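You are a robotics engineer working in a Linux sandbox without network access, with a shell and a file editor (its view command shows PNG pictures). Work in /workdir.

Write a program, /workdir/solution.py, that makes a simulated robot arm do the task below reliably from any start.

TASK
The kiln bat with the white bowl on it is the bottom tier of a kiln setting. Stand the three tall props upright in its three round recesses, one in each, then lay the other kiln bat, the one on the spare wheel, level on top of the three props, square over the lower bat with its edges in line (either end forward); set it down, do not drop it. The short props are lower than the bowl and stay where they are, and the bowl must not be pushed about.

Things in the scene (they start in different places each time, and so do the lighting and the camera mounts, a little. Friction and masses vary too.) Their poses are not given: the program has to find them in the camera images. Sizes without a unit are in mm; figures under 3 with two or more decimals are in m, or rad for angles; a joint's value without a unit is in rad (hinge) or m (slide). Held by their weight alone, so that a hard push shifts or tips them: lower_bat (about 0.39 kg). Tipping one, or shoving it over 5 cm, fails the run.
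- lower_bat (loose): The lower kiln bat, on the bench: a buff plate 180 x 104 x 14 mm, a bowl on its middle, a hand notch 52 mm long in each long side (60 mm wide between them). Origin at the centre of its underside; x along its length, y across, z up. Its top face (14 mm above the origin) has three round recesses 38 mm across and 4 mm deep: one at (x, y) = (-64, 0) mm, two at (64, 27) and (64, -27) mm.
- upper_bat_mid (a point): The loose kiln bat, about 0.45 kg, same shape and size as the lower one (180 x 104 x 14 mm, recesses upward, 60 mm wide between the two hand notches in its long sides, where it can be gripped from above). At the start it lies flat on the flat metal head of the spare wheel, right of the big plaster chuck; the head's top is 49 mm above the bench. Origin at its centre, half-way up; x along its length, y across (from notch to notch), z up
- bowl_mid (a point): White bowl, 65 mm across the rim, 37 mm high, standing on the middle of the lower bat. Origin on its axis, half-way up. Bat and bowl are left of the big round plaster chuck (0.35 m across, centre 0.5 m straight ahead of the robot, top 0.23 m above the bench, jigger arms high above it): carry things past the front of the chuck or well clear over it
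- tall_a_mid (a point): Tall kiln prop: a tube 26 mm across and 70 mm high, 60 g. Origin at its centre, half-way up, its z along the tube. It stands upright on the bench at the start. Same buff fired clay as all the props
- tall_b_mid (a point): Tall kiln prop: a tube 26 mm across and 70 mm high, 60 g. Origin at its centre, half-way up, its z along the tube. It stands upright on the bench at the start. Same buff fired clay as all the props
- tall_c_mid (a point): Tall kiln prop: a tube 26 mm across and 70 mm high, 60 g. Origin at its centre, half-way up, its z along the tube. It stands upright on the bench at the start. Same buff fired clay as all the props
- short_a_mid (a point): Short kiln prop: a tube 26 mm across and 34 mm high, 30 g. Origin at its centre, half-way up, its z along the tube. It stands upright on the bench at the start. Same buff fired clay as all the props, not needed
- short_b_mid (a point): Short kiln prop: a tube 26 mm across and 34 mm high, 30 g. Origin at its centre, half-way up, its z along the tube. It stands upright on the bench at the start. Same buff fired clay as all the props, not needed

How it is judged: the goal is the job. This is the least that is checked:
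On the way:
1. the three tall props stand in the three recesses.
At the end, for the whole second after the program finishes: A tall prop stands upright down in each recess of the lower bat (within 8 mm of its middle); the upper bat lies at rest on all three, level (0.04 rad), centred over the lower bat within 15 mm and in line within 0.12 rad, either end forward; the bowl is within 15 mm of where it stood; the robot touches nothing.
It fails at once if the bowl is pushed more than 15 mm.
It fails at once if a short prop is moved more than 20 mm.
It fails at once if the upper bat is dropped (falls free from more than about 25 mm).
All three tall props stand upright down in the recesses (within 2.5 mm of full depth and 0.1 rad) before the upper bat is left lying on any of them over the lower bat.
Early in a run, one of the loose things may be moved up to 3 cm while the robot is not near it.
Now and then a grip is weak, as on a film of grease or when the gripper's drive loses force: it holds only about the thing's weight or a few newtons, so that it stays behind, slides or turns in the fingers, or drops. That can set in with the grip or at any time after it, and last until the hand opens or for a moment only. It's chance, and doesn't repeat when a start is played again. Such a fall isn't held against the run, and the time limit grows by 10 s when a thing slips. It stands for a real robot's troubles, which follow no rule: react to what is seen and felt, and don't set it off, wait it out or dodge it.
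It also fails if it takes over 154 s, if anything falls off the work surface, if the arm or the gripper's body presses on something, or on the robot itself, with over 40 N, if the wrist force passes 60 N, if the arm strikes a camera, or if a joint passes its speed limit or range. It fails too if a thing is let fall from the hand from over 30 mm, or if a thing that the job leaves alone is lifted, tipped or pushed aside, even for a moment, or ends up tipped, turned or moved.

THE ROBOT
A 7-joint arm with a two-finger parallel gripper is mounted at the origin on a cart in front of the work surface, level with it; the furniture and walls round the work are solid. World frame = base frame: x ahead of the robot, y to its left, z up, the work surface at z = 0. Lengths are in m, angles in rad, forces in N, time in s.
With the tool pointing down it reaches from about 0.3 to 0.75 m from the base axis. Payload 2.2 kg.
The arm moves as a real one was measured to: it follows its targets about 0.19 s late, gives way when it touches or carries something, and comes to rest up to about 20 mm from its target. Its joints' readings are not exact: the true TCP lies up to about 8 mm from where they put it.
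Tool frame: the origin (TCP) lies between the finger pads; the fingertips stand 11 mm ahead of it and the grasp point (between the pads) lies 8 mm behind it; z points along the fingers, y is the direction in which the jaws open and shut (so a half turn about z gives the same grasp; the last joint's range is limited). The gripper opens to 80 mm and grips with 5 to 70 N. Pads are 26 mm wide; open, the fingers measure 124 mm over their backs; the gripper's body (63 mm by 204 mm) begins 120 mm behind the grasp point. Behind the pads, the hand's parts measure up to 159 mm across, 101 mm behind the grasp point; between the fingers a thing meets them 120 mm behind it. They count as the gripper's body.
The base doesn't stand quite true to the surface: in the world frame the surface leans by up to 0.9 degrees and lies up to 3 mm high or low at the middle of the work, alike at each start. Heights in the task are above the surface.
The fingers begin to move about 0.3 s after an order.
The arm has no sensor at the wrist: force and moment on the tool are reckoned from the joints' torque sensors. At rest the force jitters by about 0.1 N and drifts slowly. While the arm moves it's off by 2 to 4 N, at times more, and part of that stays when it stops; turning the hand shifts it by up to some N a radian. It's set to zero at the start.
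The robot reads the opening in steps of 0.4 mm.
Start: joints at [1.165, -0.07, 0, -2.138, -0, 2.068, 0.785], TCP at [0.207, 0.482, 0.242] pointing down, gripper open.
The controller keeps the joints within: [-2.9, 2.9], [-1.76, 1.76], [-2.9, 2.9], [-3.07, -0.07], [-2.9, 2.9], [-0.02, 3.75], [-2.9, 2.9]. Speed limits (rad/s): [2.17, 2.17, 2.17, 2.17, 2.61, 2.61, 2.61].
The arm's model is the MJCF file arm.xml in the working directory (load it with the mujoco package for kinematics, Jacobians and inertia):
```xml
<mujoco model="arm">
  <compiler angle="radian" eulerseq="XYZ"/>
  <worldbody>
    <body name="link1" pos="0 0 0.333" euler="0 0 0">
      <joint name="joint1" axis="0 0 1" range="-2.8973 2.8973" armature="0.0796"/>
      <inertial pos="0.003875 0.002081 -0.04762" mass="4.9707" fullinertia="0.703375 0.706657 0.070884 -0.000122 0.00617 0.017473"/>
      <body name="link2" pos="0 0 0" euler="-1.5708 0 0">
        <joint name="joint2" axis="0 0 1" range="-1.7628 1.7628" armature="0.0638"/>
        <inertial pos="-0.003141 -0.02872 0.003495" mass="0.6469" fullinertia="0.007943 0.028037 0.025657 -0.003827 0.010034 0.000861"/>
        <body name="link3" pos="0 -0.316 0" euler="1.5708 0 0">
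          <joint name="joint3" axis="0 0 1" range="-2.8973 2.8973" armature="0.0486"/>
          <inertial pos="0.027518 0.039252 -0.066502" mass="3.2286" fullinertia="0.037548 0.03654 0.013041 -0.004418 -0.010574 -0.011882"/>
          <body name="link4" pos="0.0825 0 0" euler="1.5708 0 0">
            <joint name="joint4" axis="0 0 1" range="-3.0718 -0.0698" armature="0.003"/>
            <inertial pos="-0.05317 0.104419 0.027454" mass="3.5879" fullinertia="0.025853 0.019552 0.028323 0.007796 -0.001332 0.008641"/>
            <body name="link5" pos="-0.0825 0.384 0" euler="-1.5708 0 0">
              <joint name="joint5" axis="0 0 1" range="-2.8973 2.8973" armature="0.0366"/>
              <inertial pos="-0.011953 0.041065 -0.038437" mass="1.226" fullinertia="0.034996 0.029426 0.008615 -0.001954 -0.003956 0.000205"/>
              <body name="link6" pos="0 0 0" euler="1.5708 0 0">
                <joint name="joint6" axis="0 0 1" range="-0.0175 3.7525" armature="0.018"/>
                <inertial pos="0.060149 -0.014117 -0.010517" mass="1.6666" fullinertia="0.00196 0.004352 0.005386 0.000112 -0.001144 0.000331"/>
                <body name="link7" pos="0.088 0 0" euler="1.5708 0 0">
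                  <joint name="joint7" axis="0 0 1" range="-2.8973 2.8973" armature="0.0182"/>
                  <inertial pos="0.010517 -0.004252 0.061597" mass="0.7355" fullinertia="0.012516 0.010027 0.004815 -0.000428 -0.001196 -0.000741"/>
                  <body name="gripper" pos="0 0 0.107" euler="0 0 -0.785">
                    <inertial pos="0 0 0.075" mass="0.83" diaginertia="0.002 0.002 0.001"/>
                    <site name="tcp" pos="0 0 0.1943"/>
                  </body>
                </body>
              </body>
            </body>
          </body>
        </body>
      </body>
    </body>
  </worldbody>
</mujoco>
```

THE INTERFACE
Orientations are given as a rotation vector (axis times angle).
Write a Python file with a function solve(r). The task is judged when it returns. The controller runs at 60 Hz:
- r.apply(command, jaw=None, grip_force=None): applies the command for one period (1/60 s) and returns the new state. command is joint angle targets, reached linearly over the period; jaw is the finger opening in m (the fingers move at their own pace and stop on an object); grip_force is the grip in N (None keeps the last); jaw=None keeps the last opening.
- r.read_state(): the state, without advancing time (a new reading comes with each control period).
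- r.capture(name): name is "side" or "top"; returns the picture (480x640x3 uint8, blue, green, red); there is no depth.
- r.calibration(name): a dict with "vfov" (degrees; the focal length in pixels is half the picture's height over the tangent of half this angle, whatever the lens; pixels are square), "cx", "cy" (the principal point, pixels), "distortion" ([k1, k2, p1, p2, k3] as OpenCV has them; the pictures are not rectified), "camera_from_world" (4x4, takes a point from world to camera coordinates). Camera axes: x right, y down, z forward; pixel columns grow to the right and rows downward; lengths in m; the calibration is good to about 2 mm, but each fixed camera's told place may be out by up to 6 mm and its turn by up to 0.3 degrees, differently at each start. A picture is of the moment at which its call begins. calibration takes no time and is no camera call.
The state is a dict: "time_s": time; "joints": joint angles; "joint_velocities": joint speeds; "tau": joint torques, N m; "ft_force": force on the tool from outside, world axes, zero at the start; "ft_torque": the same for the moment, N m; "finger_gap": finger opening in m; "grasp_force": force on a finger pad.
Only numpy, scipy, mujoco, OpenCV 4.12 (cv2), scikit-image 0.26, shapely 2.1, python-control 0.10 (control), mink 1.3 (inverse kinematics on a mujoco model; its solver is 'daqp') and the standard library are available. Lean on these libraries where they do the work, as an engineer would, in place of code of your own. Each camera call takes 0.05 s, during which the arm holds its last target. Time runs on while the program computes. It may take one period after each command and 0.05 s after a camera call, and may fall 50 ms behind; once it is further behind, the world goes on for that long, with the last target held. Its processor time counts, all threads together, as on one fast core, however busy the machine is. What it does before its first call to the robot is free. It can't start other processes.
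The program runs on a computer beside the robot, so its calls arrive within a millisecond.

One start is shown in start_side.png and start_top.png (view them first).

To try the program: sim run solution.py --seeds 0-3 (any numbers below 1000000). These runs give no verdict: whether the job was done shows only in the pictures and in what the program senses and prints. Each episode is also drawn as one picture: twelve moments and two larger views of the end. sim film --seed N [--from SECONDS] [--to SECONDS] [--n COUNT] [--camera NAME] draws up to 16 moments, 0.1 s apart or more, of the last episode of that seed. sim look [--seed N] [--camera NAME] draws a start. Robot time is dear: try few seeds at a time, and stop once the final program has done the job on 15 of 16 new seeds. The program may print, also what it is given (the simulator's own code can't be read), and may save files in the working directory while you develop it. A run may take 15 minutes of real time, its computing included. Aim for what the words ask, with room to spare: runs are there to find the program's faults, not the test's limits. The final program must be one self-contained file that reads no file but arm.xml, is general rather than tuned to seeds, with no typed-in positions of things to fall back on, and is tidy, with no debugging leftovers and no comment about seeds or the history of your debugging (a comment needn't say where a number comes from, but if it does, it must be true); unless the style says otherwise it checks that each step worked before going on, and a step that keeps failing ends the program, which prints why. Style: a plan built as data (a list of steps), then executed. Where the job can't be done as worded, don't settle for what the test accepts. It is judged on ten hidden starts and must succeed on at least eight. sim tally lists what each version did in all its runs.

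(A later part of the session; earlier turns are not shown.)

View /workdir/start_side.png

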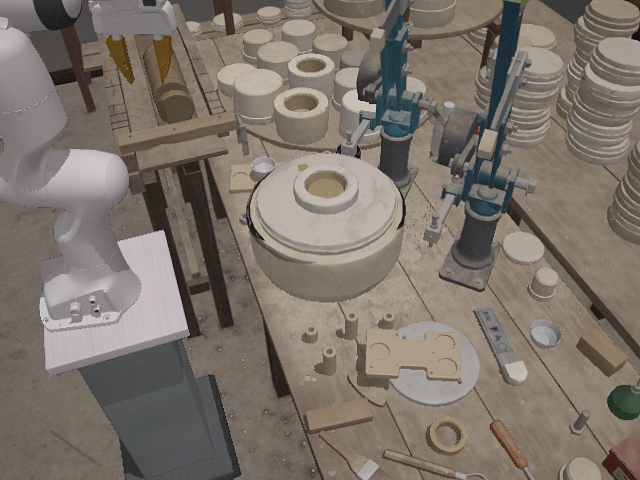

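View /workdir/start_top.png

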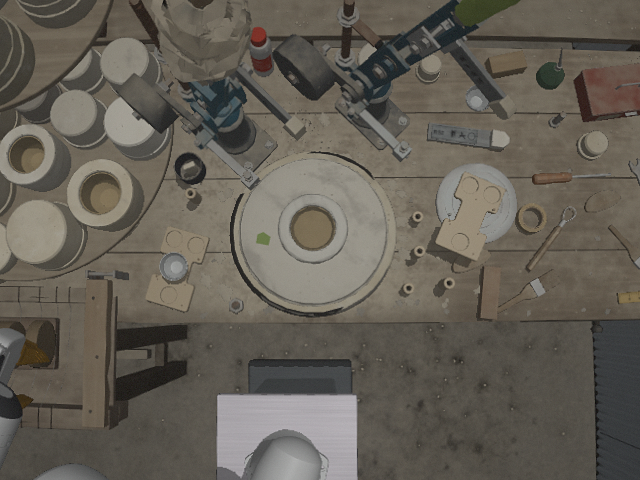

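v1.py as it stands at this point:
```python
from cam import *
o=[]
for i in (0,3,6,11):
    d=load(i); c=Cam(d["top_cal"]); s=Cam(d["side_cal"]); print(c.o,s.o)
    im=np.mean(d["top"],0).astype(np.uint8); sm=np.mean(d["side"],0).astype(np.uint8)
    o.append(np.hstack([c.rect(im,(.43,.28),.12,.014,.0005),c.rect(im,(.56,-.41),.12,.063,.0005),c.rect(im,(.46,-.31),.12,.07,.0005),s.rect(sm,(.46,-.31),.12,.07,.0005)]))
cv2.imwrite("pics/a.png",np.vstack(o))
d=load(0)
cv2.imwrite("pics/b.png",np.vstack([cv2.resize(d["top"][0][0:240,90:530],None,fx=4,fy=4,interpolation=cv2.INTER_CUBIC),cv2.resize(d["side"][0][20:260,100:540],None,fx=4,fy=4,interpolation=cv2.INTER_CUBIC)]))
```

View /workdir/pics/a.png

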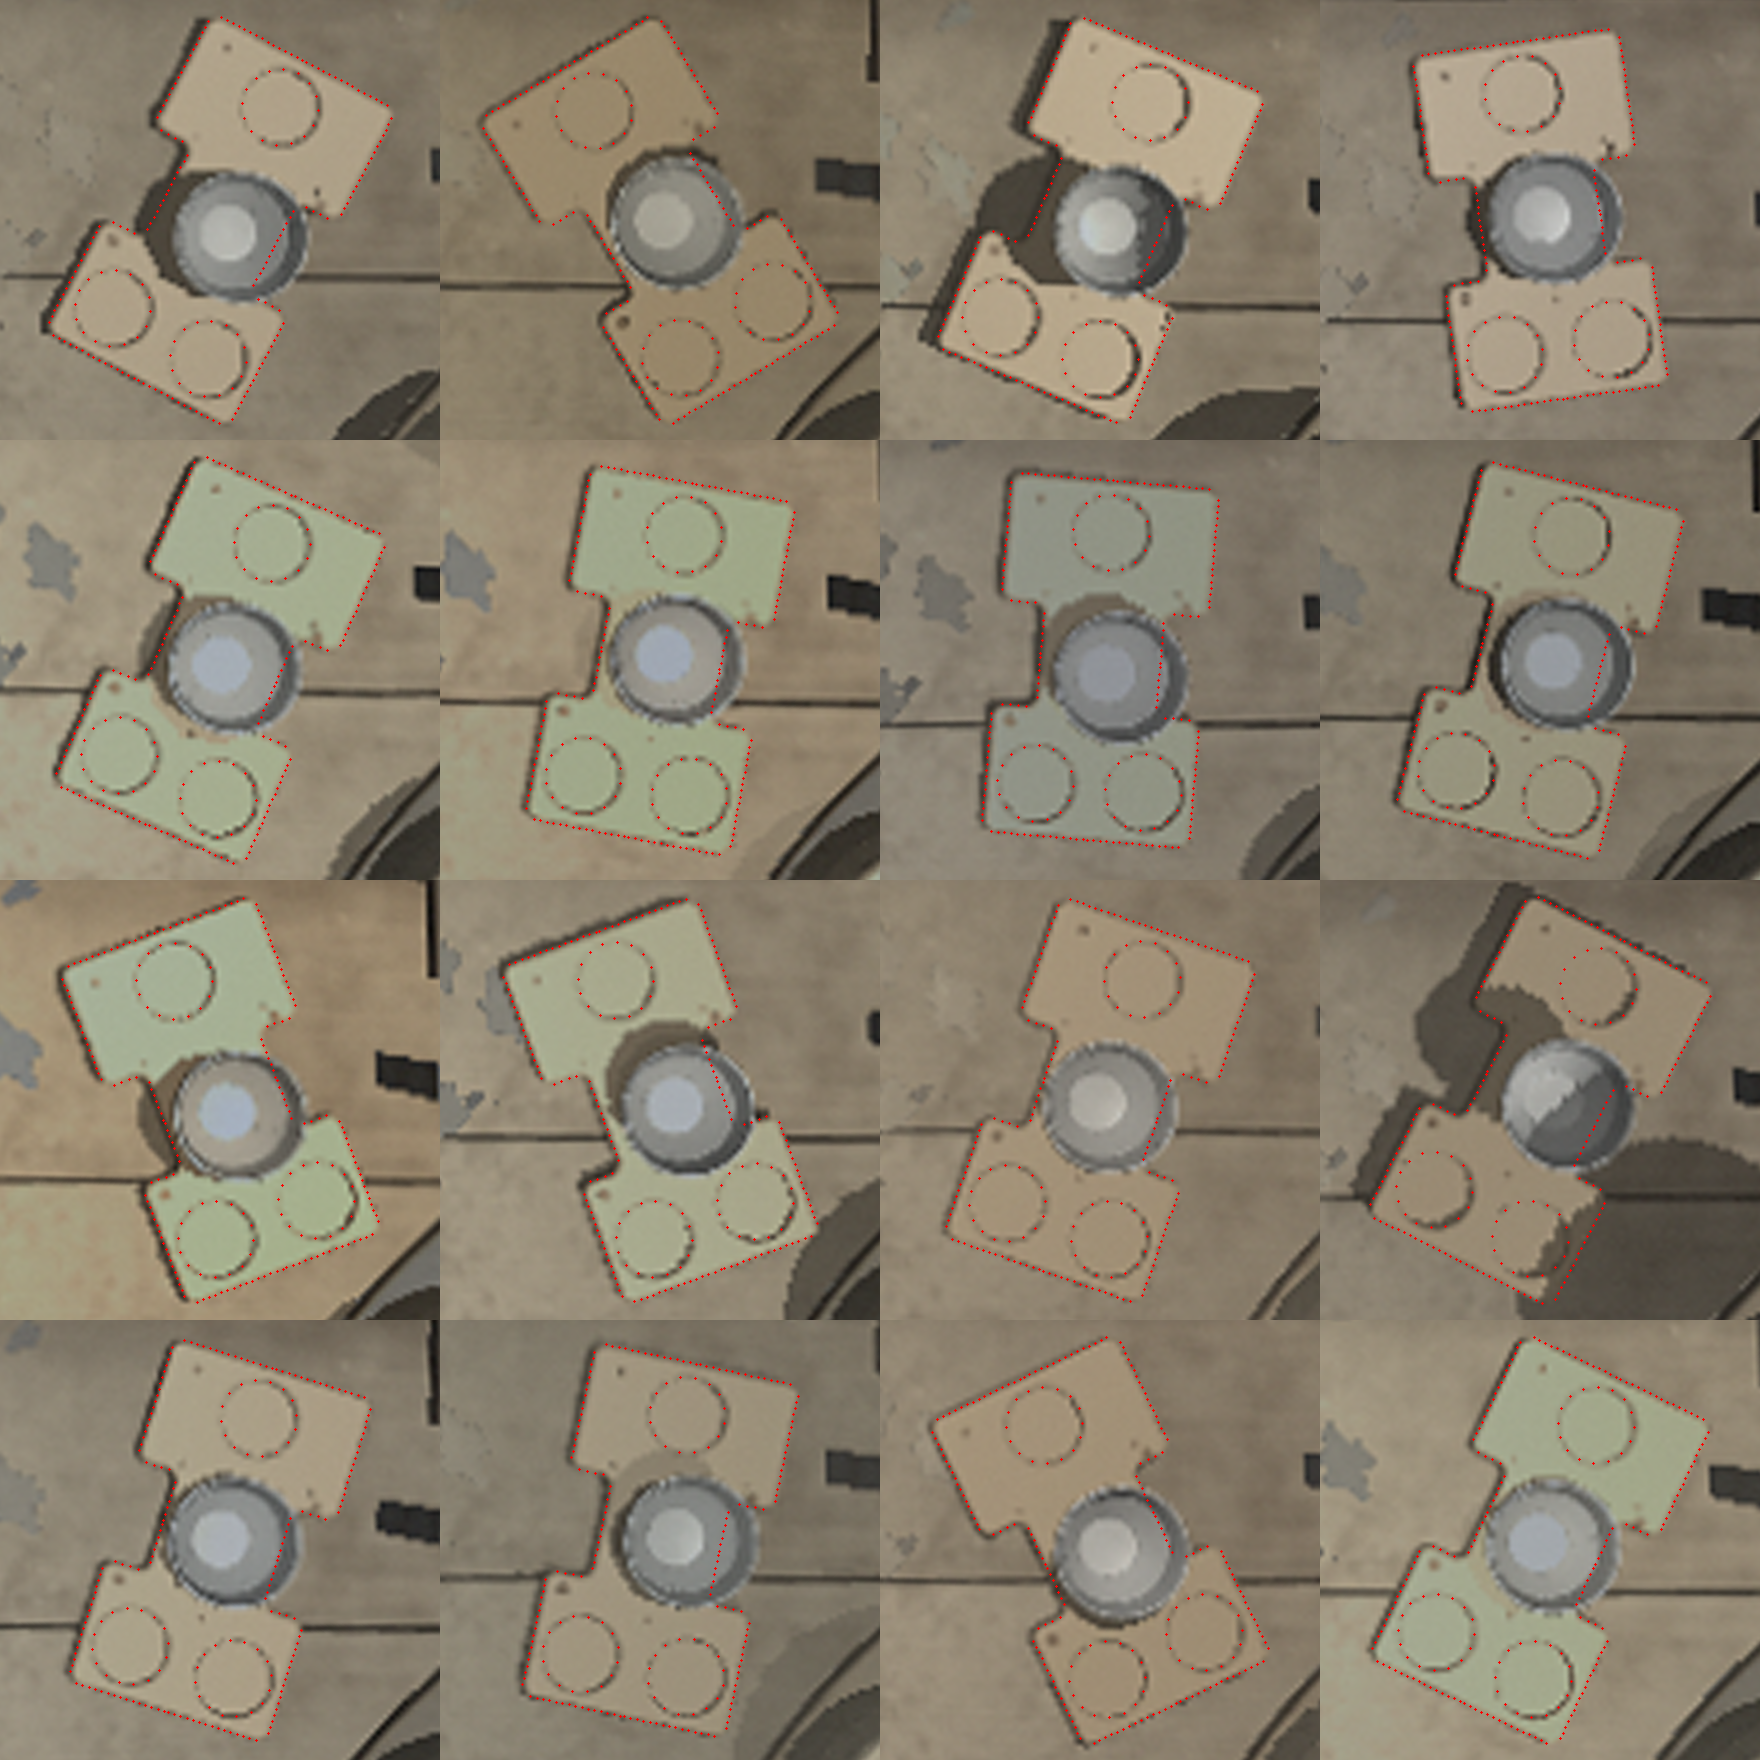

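```bash
cd /workdir; cat > e1_tail.py <<'E'
import pickle,time
def attitude(yaw,tilt):
    c,s=np.cos(yaw),np.sin(yaw)
    z=np.array([-np.sin(tilt)*c,-np.sin(tilt)*s,-np.cos(tilt)]); y=np.array([s,-c,0])
    return np.c_[np.cross(y,z),y,z]
M=mujoco.MjModel.from_xml_path("arm.xml"); C=mink.Configuration(M); D=mujoco.MjData(M)
task=mink.FrameTask("tcp","site",1.,.3); post=mink.PostureTask(M,[0,0,.02,0,0,0,0]); post.set_target(np.zeros(7))
def ik(p):
    task.set_target(mink.SE3.from_rotation_and_translation(mink.SO3.from_matrix(attitude(*p[3:])),p[:3]))
    for _ in range(2): C.integrate_inplace(mink.solve_ik(C,[task,post],1.,"daqp",1e-6),1.)
    return C.q.copy()
def solve(r):
    s=r.read_state(); C.update(s["joints"]); L=[];P=[]
    cur=np.array([.207,.482,.242,1.165,0]); bias=np.zeros(7); hist=deque([C.q.copy()]*12,12)
    def tick(p,ki=0,jaw=None):
        nonlocal s,bias
        q=ik(p); hist.append(q); bias=bias+ki*DT*(hist[0]-s["joints"])
        s=r.apply(q+bias,jaw); L.append(dict(s,ref=q,cmd=q+bias,p=p))
    def go(ps,T,ki=0):
        nonlocal cur
        ps=np.vstack([cur,ps]); d=np.r_[0,np.cumsum(np.linalg.norm(np.diff(ps,axis=0)*[1,1,1,.15,.2],axis=1))]
        f=PchipInterpolator(d/d[-1],ps)
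        for u in np.linspace(0,1,int(T*60)): tick(f(u**3*(10-15*u+6*u*u)),ki)
        cur=ps[-1]
    def hold(T,ki=0,jaw=None):
        for _ in range(int(T*60)): tick(cur,ki,jaw)
    def pic(): P.append(dict(top=r.capture("top"),side=r.capture("side"),s=s,p=cur))
    def tests():
        hold(1.5,0,.06);hold(2,2.5);pic();hold(1.2,0,0.);pic();hold(1,0,.026);pic();hold(1,0,.05);pic()
        for d in ([.003,0,0],[0,.003,0],[0,0,-.02]):
            go([cur+[*d,0,0]],.4 if d[2]==0 else 1.5,2.5);hold(1.2,2.5)
        pic()
    go([[.25,.38,.31,1.0,.2],[.33,.15,.32,.5,.35],[.35,-.05,.32,-.3,.35],[.40,-.27,.30,-1.3,.35],[.46,-.30,.2,-1.57,.35],[.46,-.30,.125,-1.57,.35]],5)
    tests()
    go([[.46,-.30,.2,-1.57,.35],[.40,-.27,.30,-1.3,.35],[.35,-.05,.32,-.1,.35],[.38,.17,.31,1.,.35],[.48,.25,.22,1.57,.35],[.5,.25,.125,1.57,.35]],5)
    tests()
    pickle.dump((L,P,{n+"_cal":r.calibration(n) for n in("top","side")}),open("data/e1.pkl","wb"))
E
cat p0_head.py p1_vision.py e1_tail.py > e1.py; sim run e1.py --seeds 8; python -c "import matplotlib; print('ok')"
```

```text
seed 8: ran (37.59 s, 0.09 s of it while the program computed)
  peaks (forces smoothed over 0.04 s; joint_speed as a share of its limit): {'wrist_N': 1.92, 'joint_speed': 0.52}
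seed 8 drawn, picture: /workdir/pics/film_17_8.png
1 run
ok
```

```bash
cd /workdir; cat > a1.py <<'E'
exec(open("e1.py").read())
import matplotlib; matplotlib.use("Agg"); import matplotlib.pyplot as plt
L,P,cal=pickle.load(open("data/e1.pkl","rb"))
def fk(q): D.qpos[:]=q; mujoco.mj_kinematics(M,D); return D.site_xpos[0].copy(),D.site_xmat[0].reshape(3,3).copy()
g=lambda k:np.array([l[k] for l in L]); t=g("time_s"); X=np.array([fk(q)[0] for q in g("joints")]); XC=np.array([fk(q)[0] for q in g("cmd")])
f,a=plt.subplots(6,1,figsize=(19,17),sharex=True)
a[0].plot(t,(X-g("p")[:,:3])*1e3);a[0].set_ylim(-15,15);a[1].plot(t,(XC-g("p")[:,:3])*1e3);a[2].plot(t,(g("joints")-g("ref"))*1e3);a[2].set_ylim(-30,30);a[2].legend(range(1,8));a[3].plot(t,(g("cmd")-g("joints"))*1e3);a[3].set_ylim(-50,50);a[4].plot(t,g("ft_force"));a[5].plot(t,g("finger_gap"))
for x in a:x.grid()
plt.tight_layout();plt.savefig("pics/a.png")
class R:
    def calibration(s,n): return cal[n+"_cal"]
rows=[]
for ps in (P[:4],P[5:9]):
  for n in("top","side"):
    c=Camera(R(),n);o=[]
    for p in ps:
        x,Rm=fk(p["s"]["joints"]); u=c.project(x).astype(int); im=cv2.resize(p[n][u[1]-50:u[1]+30,u[0]-40:u[0]+40],None,fx=6,fy=6,interpolation=cv2.INTER_CUBIC)
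        for sg in(1,-1):
            w=(c.project(x+Rm@[0,sg*p["s"]["finger_gap"]/2,.011])-u+[40,50]+.5)*6; cv2.circle(im,tuple(w.astype(int).tolist()),2,(0,0,255),-1)
        o.append(im)
    rows.append(np.hstack(o))
cv2.imwrite("pics/b.png",np.vstack(rows)); print(P[0]["s"]["joints"],P[5]["s"]["joints"])
E
python a1.py
```

View /workdir/pics/a.png

View /workdir/pics/b.png

View /workdir/pics/film_17_8.png

```text
[-6.99731224e-01  3.14579248e-01 -1.15203610e-03 -1.93485506e+00
  2.91903065e-01  2.00149481e+00  1.49737523e+00] [ 5.93667579e-01  3.20931804e-01  3.45120014e-04 -1.93409977e+00
 -3.22610154e-01  2.03978730e+00 -1.32175190e-02]
```

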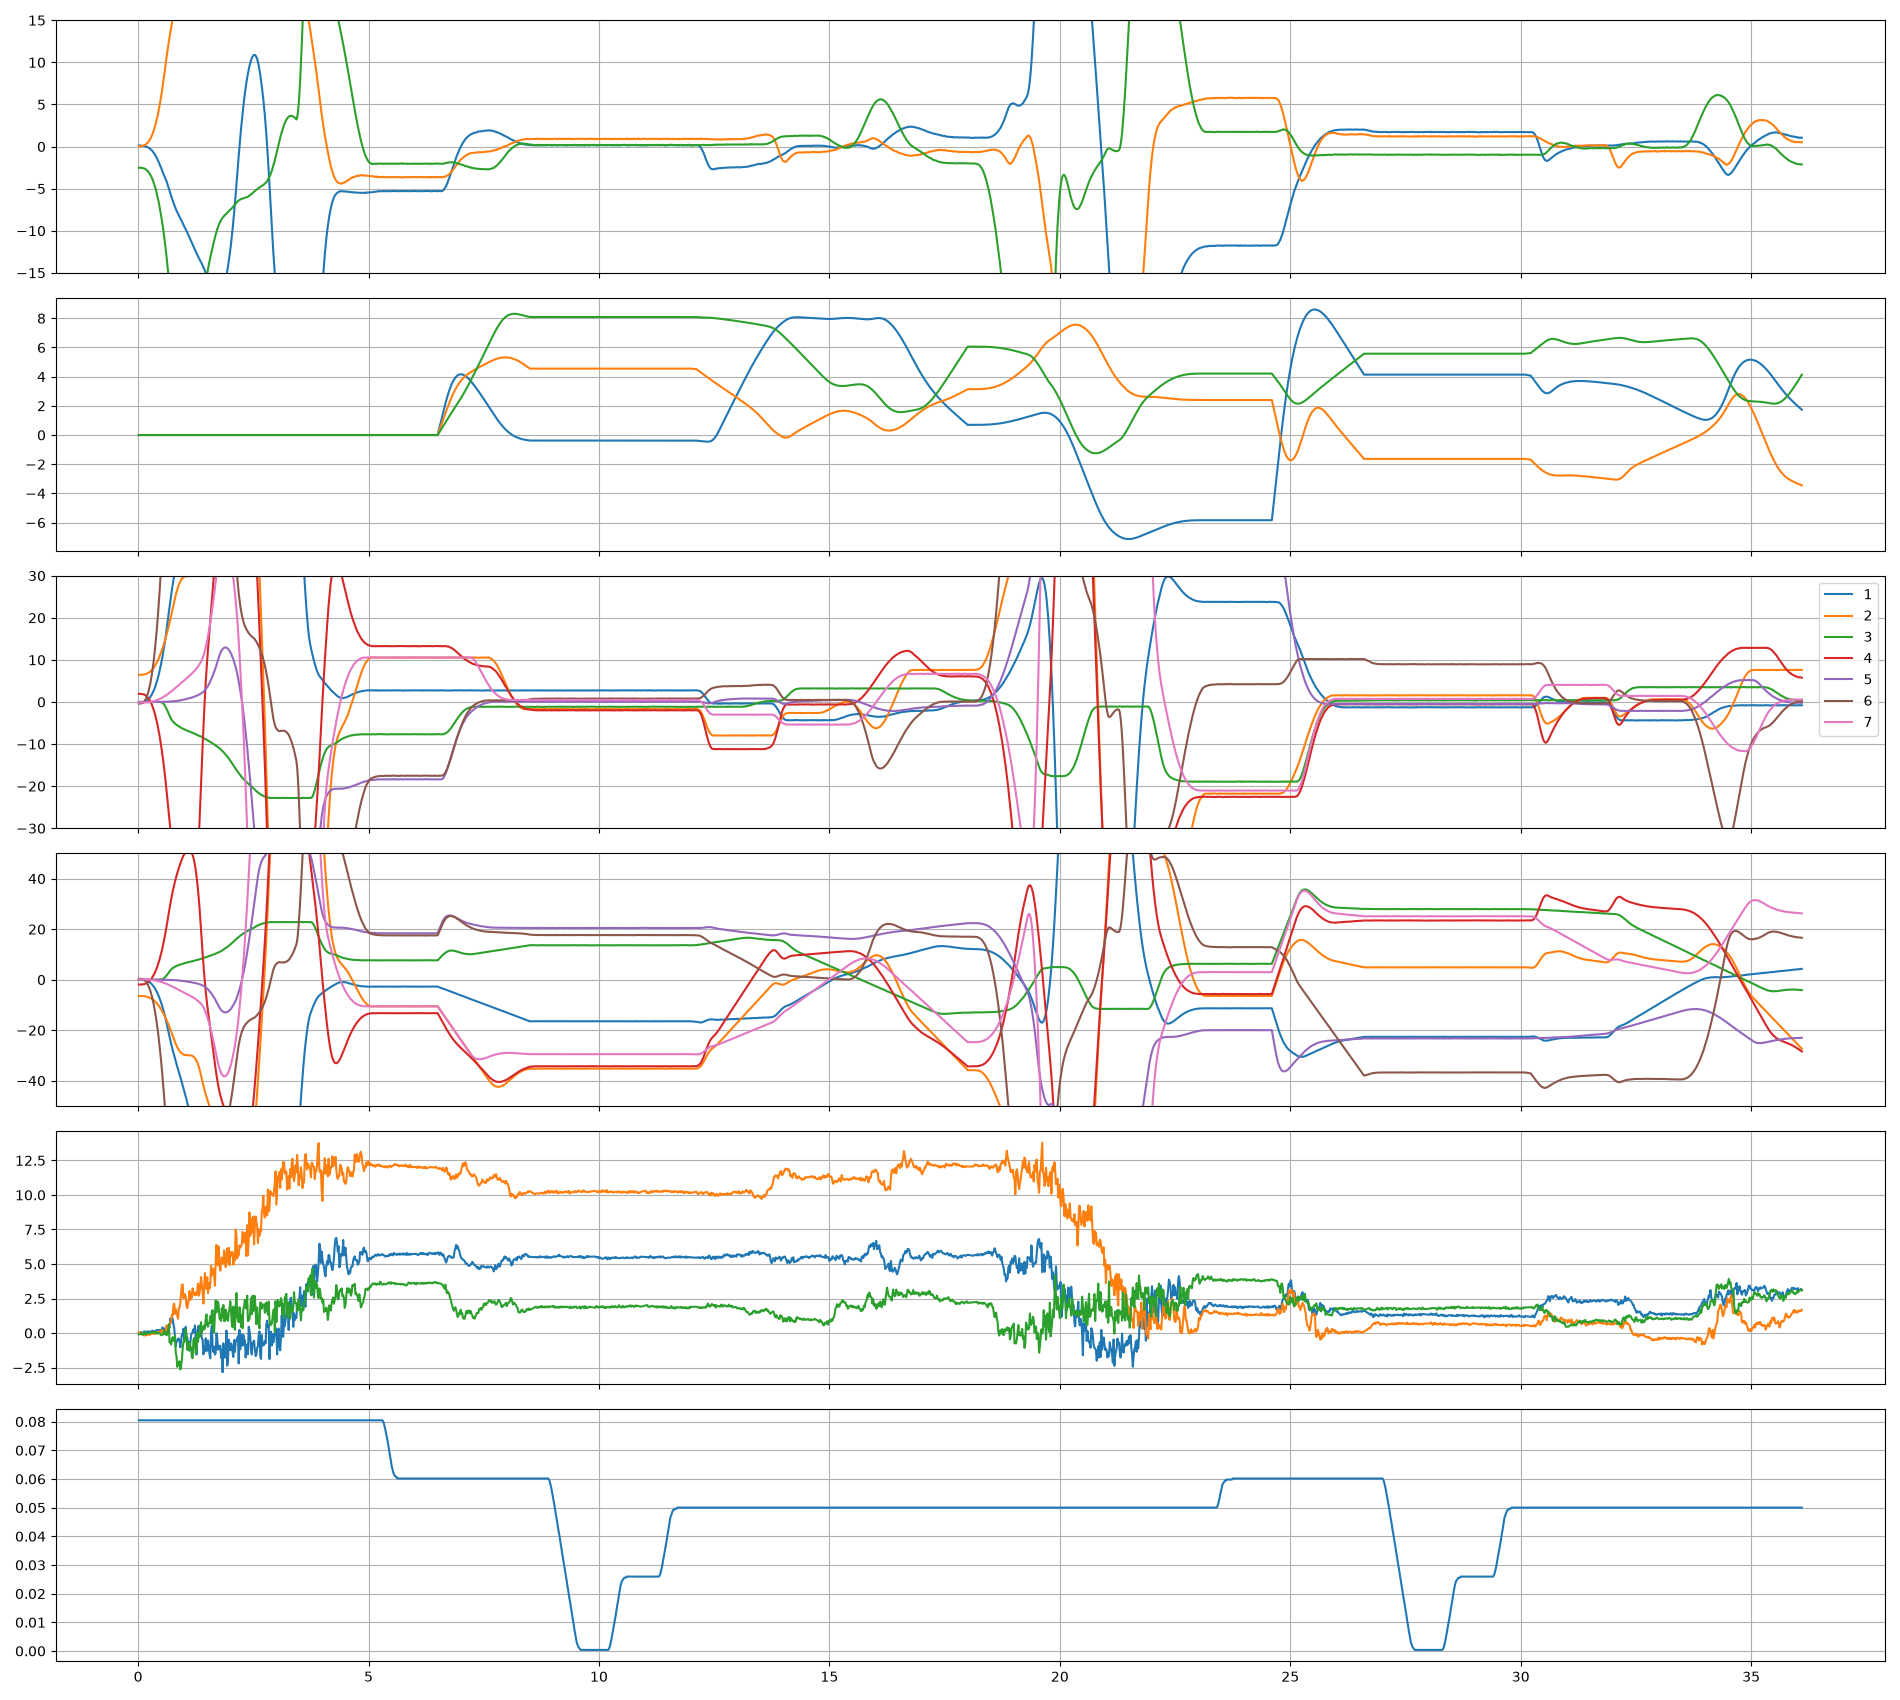

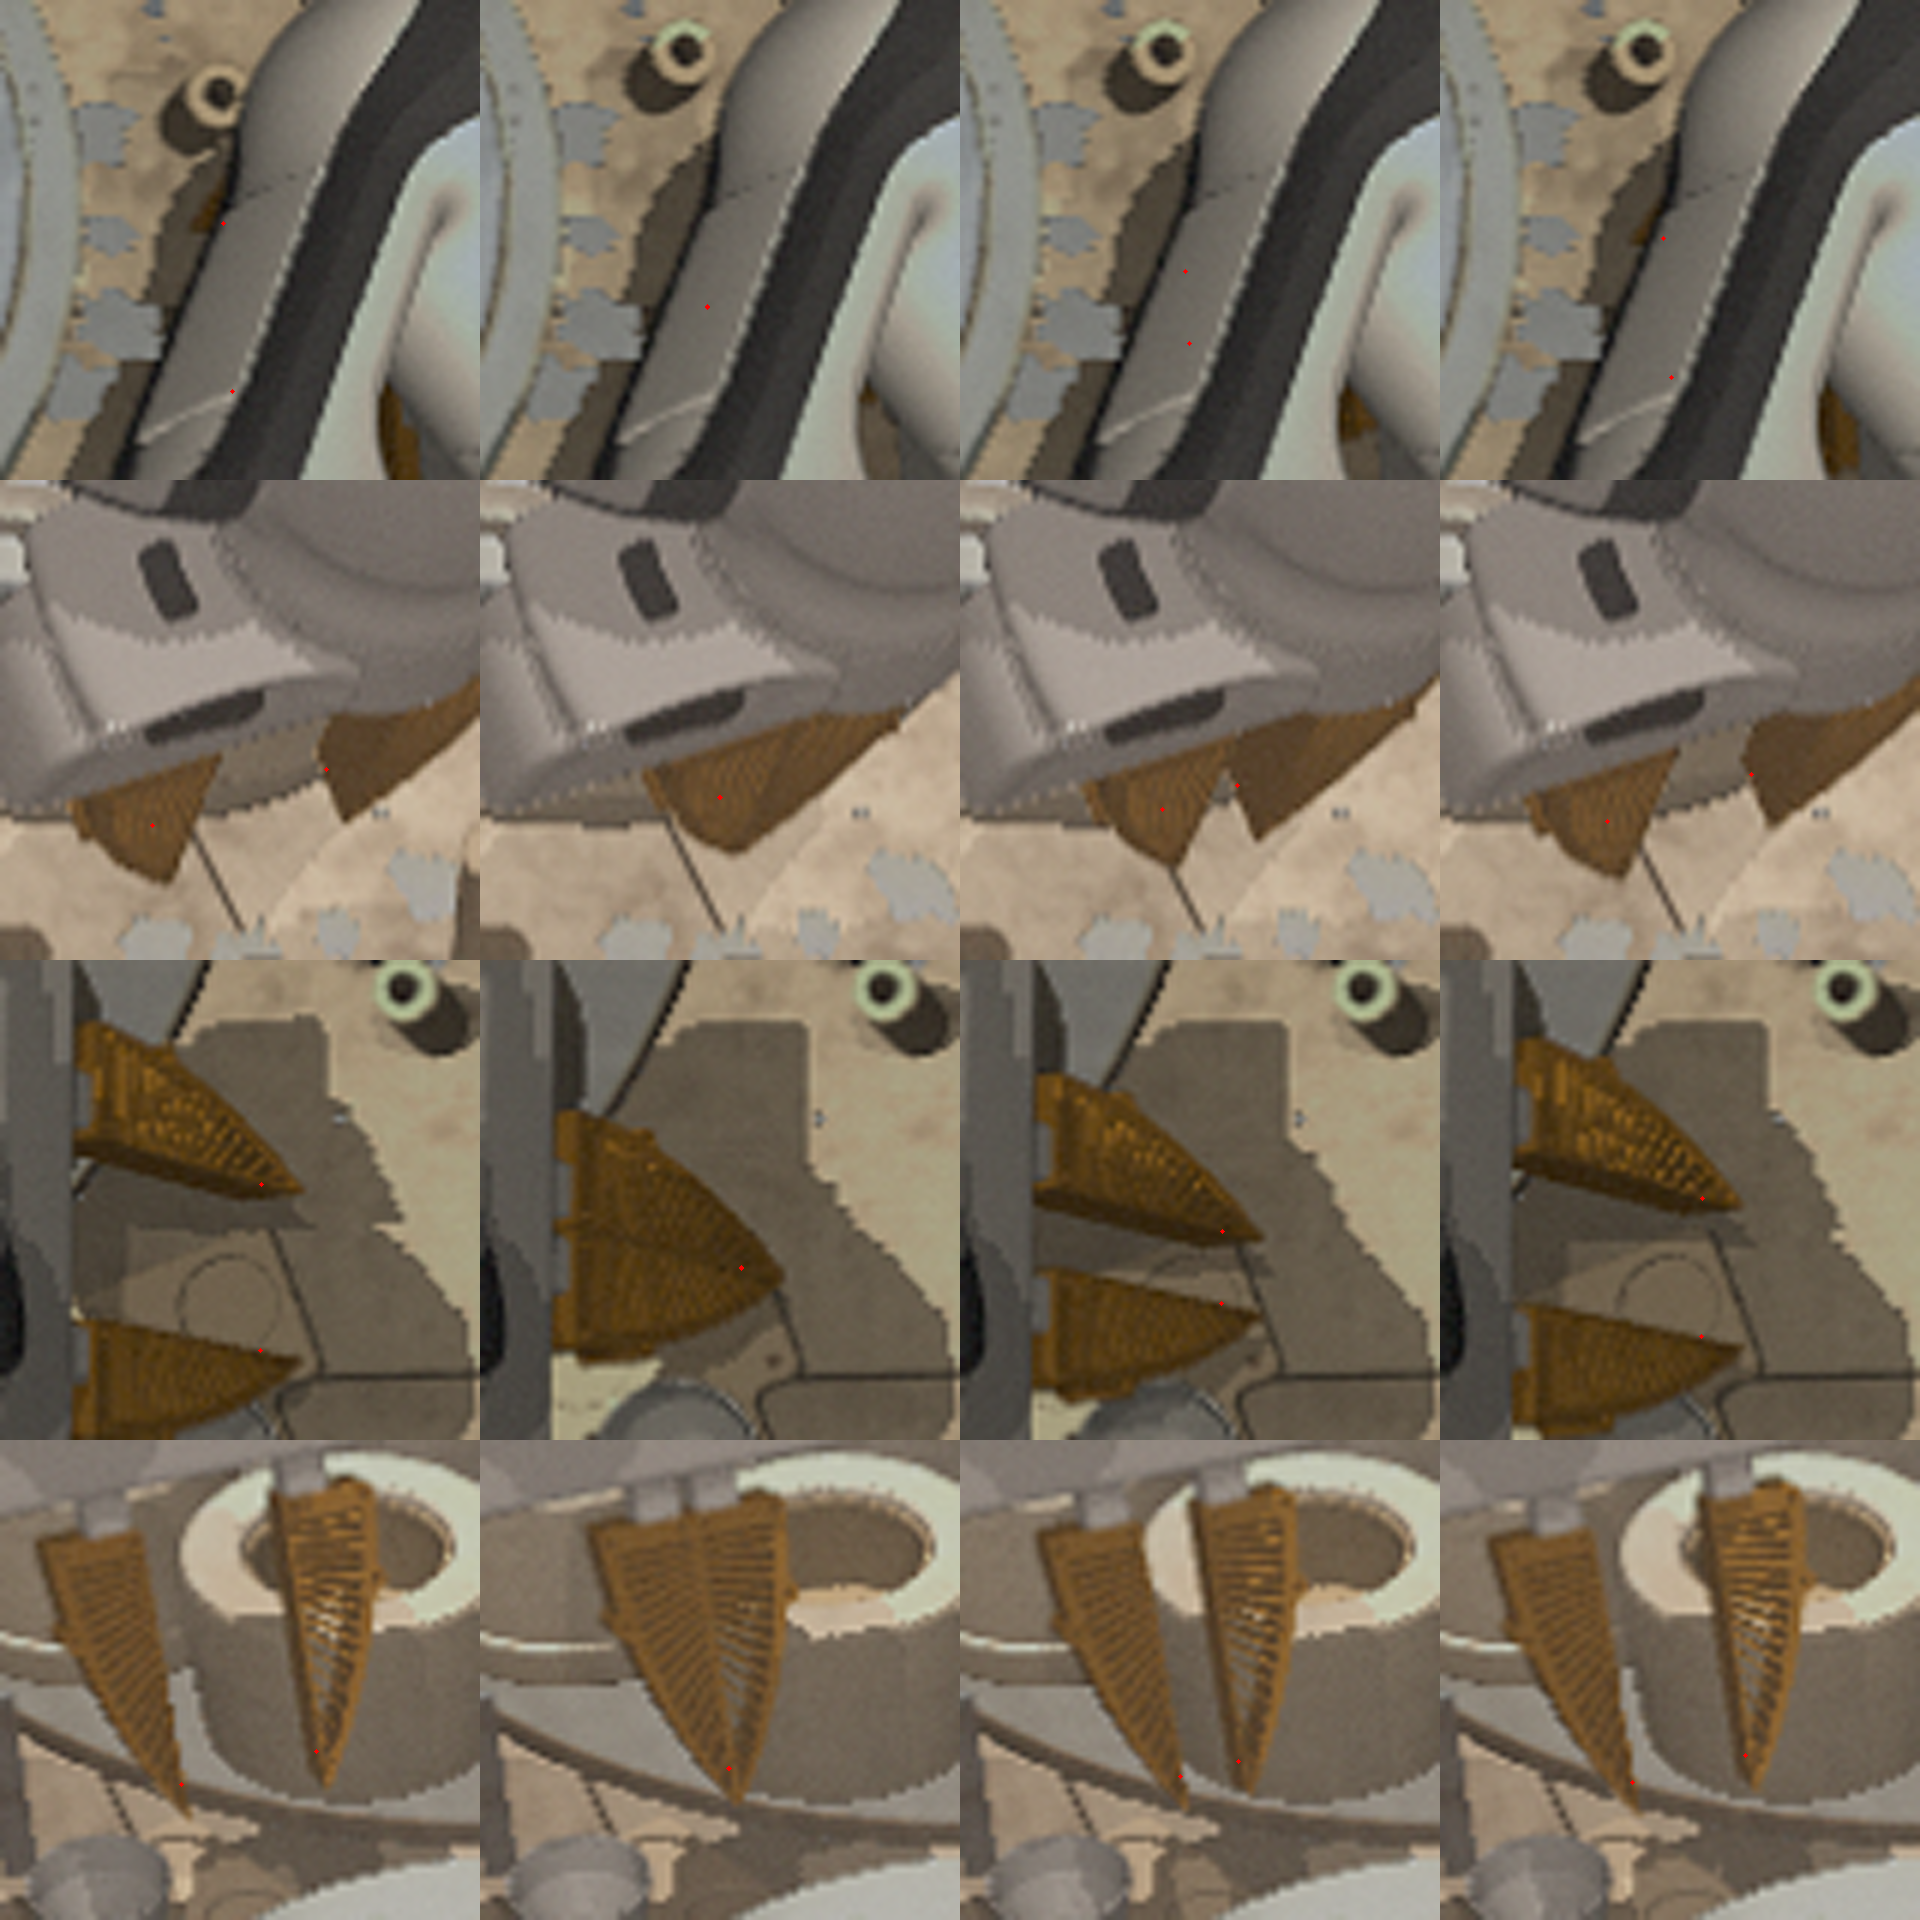

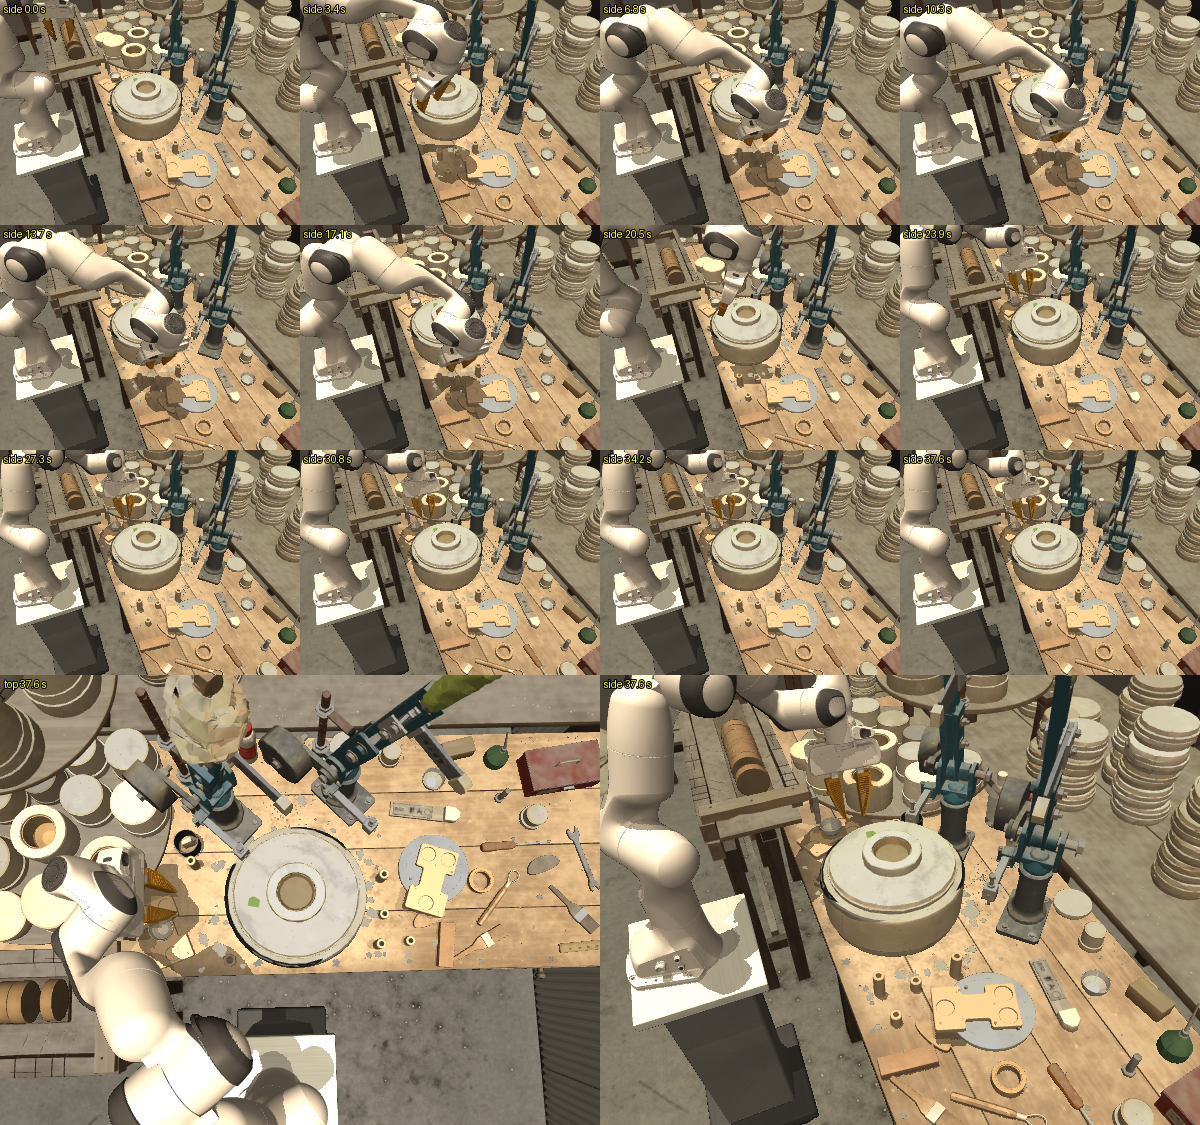

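```bash
cd /workdir; cat > a2.py <<'E'
exec(open("e1.py").read())
from scipy.signal import savgol_filter as sg
np.set_printoptions(precision=4,suppress=True,linewidth=200)
L,P,cal=pickle.load(open("data/e1.pkl","rb"))
g=lambda k:np.array([l[k] for l in L]); q=g("joints"); c=g("cmd"); v=sg(q,7,3,1,DT,axis=0); a=sg(q,9,3,2,DT,axis=0)
print("noise",q[560:600].std(0))
for j in range(7):
  best=[]
  for d in range(0,10):
    u=(np.roll(c,d,0)-q)[:,j]; m=(abs(v[:,j])>.01); m[:12]=0
    A=np.c_[a[:,j],v[:,j],np.sign(v[:,j]),np.ones(len(q))][m]; x=np.linalg.lstsq(A,u[m],rcond=None)[0]; best.append(((A@x-u[m]).std(),d,x))
  print(j,min(best,key=lambda b:b[0]),np.array([b[0] for b in best]))
Js=[];Ms=[]
for qq in q:
    D.qpos[:]=qq; mujoco.mj_forward(M,D); J=np.zeros((6,7)); mujoco.mj_jacBody(M,D,J[:3],J[3:],M.body("gripper").id); Js.append(J); m=np.zeros((7,7)); 
    for k in range(7): mujoco.mj_mulM(M,D,m[k],np.eye(7)[k])
    Ms.append(m)
Js=np.array(Js);Ms=np.array(Ms); Ma=np.einsum("nij,nj->ni",Ms,a)
Gt=np.einsum("nki,nkj->nij",Js[:,:3],Js[:,:3]);Gr=np.einsum("nki,nkj->nij",Js[:,3:],Js[:,3:]); mv=lambda G,x:np.einsum("nij,nj->ni",G,x)
for d in range(0,6):
    u=np.roll(c,d,0)-q; m=abs(v)>.01; m[:12]=0
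    def res(p):
        Kq=np.r_[40,p[:6]]
        return ((Kq*u+p[6]*mv(Gt,u)+p[7]*mv(Gr,u)-p[8:15]*v-p[15]*mv(Gt,v)-p[16]*mv(Gr,v)-p[17:24]*np.sign(v)-p[24:31]-p[31]*Ma)/(Kq+p[6]*Gt.diagonal(0,1,2)+p[7]))[m]
    f=least_squares(res,np.r_[30,50,25,35,25,10,400,15,4,6,5,5,3,2,1,37,2,np.ones(7),np.zeros(7),1]); p=f.x
    print(d,f.fun.std(),"Kq",p[:6].round(),"Kx",p[6:8].round(),"Kd",p[8:17].round(1),"f",p[17:24].round(2),"c",p[24:].round(2))
E
python a2.py
```

```text
noise [0. 0. 0. 0. 0. 0. 0.]
0 (np.float64(0.003802815721767303), 6, array([ 0.0009,  0.0856,  0.0108, -0.0063])) [0.0045 0.0042 0.004  0.0039 0.0038 0.0038 0.0038 0.0038 0.0038 0.0038]
1 (np.float64(0.01000857122995847), 4, array([ 0.0166,  0.165 ,  0.0125, -0.0138])) [0.0108 0.0104 0.0101 0.01   0.01   0.0101 0.0102 0.0103 0.0104 0.0105]
2 (np.float64(0.010731990269164713), 9, array([ 0.022 ,  0.2437, -0.0006,  0.0086])) [0.0115 0.0114 0.0113 0.0112 0.0112 0.0111 0.011  0.0109 0.0108 0.0107]
3 (np.float64(0.010861174452964641), 9, array([-0.0035,  0.1026,  0.0175, -0.002 ])) [0.0121 0.0118 0.0116 0.0114 0.0112 0.0111 0.011  0.0109 0.0109 0.0109]
4 (np.float64(0.004637819025800758), 8, array([-0.0004,  0.0514,  0.0176,  0.0004])) [0.005  0.0049 0.0048 0.0047 0.0047 0.0047 0.0046 0.0046 0.0046 0.0046]
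5 (np.float64(0.011596832564754418), 9, array([ 0.0002,  0.0123,  0.0182, -0.0112])) [0.0118 0.0117 0.0117 0.0117 0.0117 0.0117 0.0117 0.0117 0.0116 0.0116]
6 (np.float64(0.005422287454131318), 5, array([0.0006, 0.1188, 0.0254, 0.0008])) [0.0069 0.0063 0.0059 0.0056 0.0055 0.0054 0.0054 0.0055 0.0056 0.0058]
0 0.004225888505254027 Kq [44. 32. 20. 53. 26. 33.] Kx [493.  19.] Kd [ 7.9 11.9 -4.   6.1  6.   3.9  4.9 75.5  4.5] f [0.99 1.77 0.87 0.95 1.41 0.84 1.22] c [-0.6  -2.47 -0.09  1.09 -0.04 -0.2  -0.15  2.32]
1 0.003201068377168972 Kq [33. 26. 18. 39. 21. 22.] Kx [374.  15.] Kd [ 7.2  8.6 -2.1  5.   4.1  2.8  3.  51.6  3.1] f [0.88 1.29 0.65 0.78 1.04 0.66 0.84] c [-0.47 -1.87 -0.03  0.81 -0.02 -0.17 -0.09  1.57]
2 0.0022884279456461295 Kq [25. 22. 16. 30. 17. 14.] Kx [289.  11.] Kd [ 6.5  6.3 -0.9  4.3  2.9  2.1  1.8 35.4  2.1] f [0.8  0.95 0.51 0.65 0.79 0.53 0.58] c [-0.39 -1.44  0.02  0.61 -0.02 -0.14 -0.06  1.07]
3 0.0015460929052567754 Kq [19. 20. 15. 24. 14.  9.] Kx [228.   9.] Kd [ 5.9  4.7 -0.2  3.6  2.1  1.5  1.  24.3  1.4] f [0.73 0.72 0.42 0.55 0.63 0.43 0.39] c [-0.33 -1.12  0.05  0.47 -0.01 -0.12 -0.03  0.73]
4 0.0011368075568615873 Kq [15. 18. 14. 20. 12.  5.] Kx [185.   7.] Kd [ 5.2  3.6  0.2  3.1  1.5  1.1  0.6 16.7  1. ] f [0.69 0.56 0.36 0.48 0.52 0.36 0.27] c [-0.3  -0.9   0.08  0.38 -0.01 -0.1  -0.02  0.5 ]
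5 0.0012472649568691758 Kq [12. 18. 13. 18. 11.  3.] Kx [159.   7.] Kd [ 4.5  2.9  0.3  2.8  1.2  0.8  0.3 11.7  0.8] f [0.66 0.45 0.33 0.44 0.46 0.32 0.2 ] c [-0.28 -0.77  0.1   0.32 -0.01 -0.09 -0.02  0.36]
```

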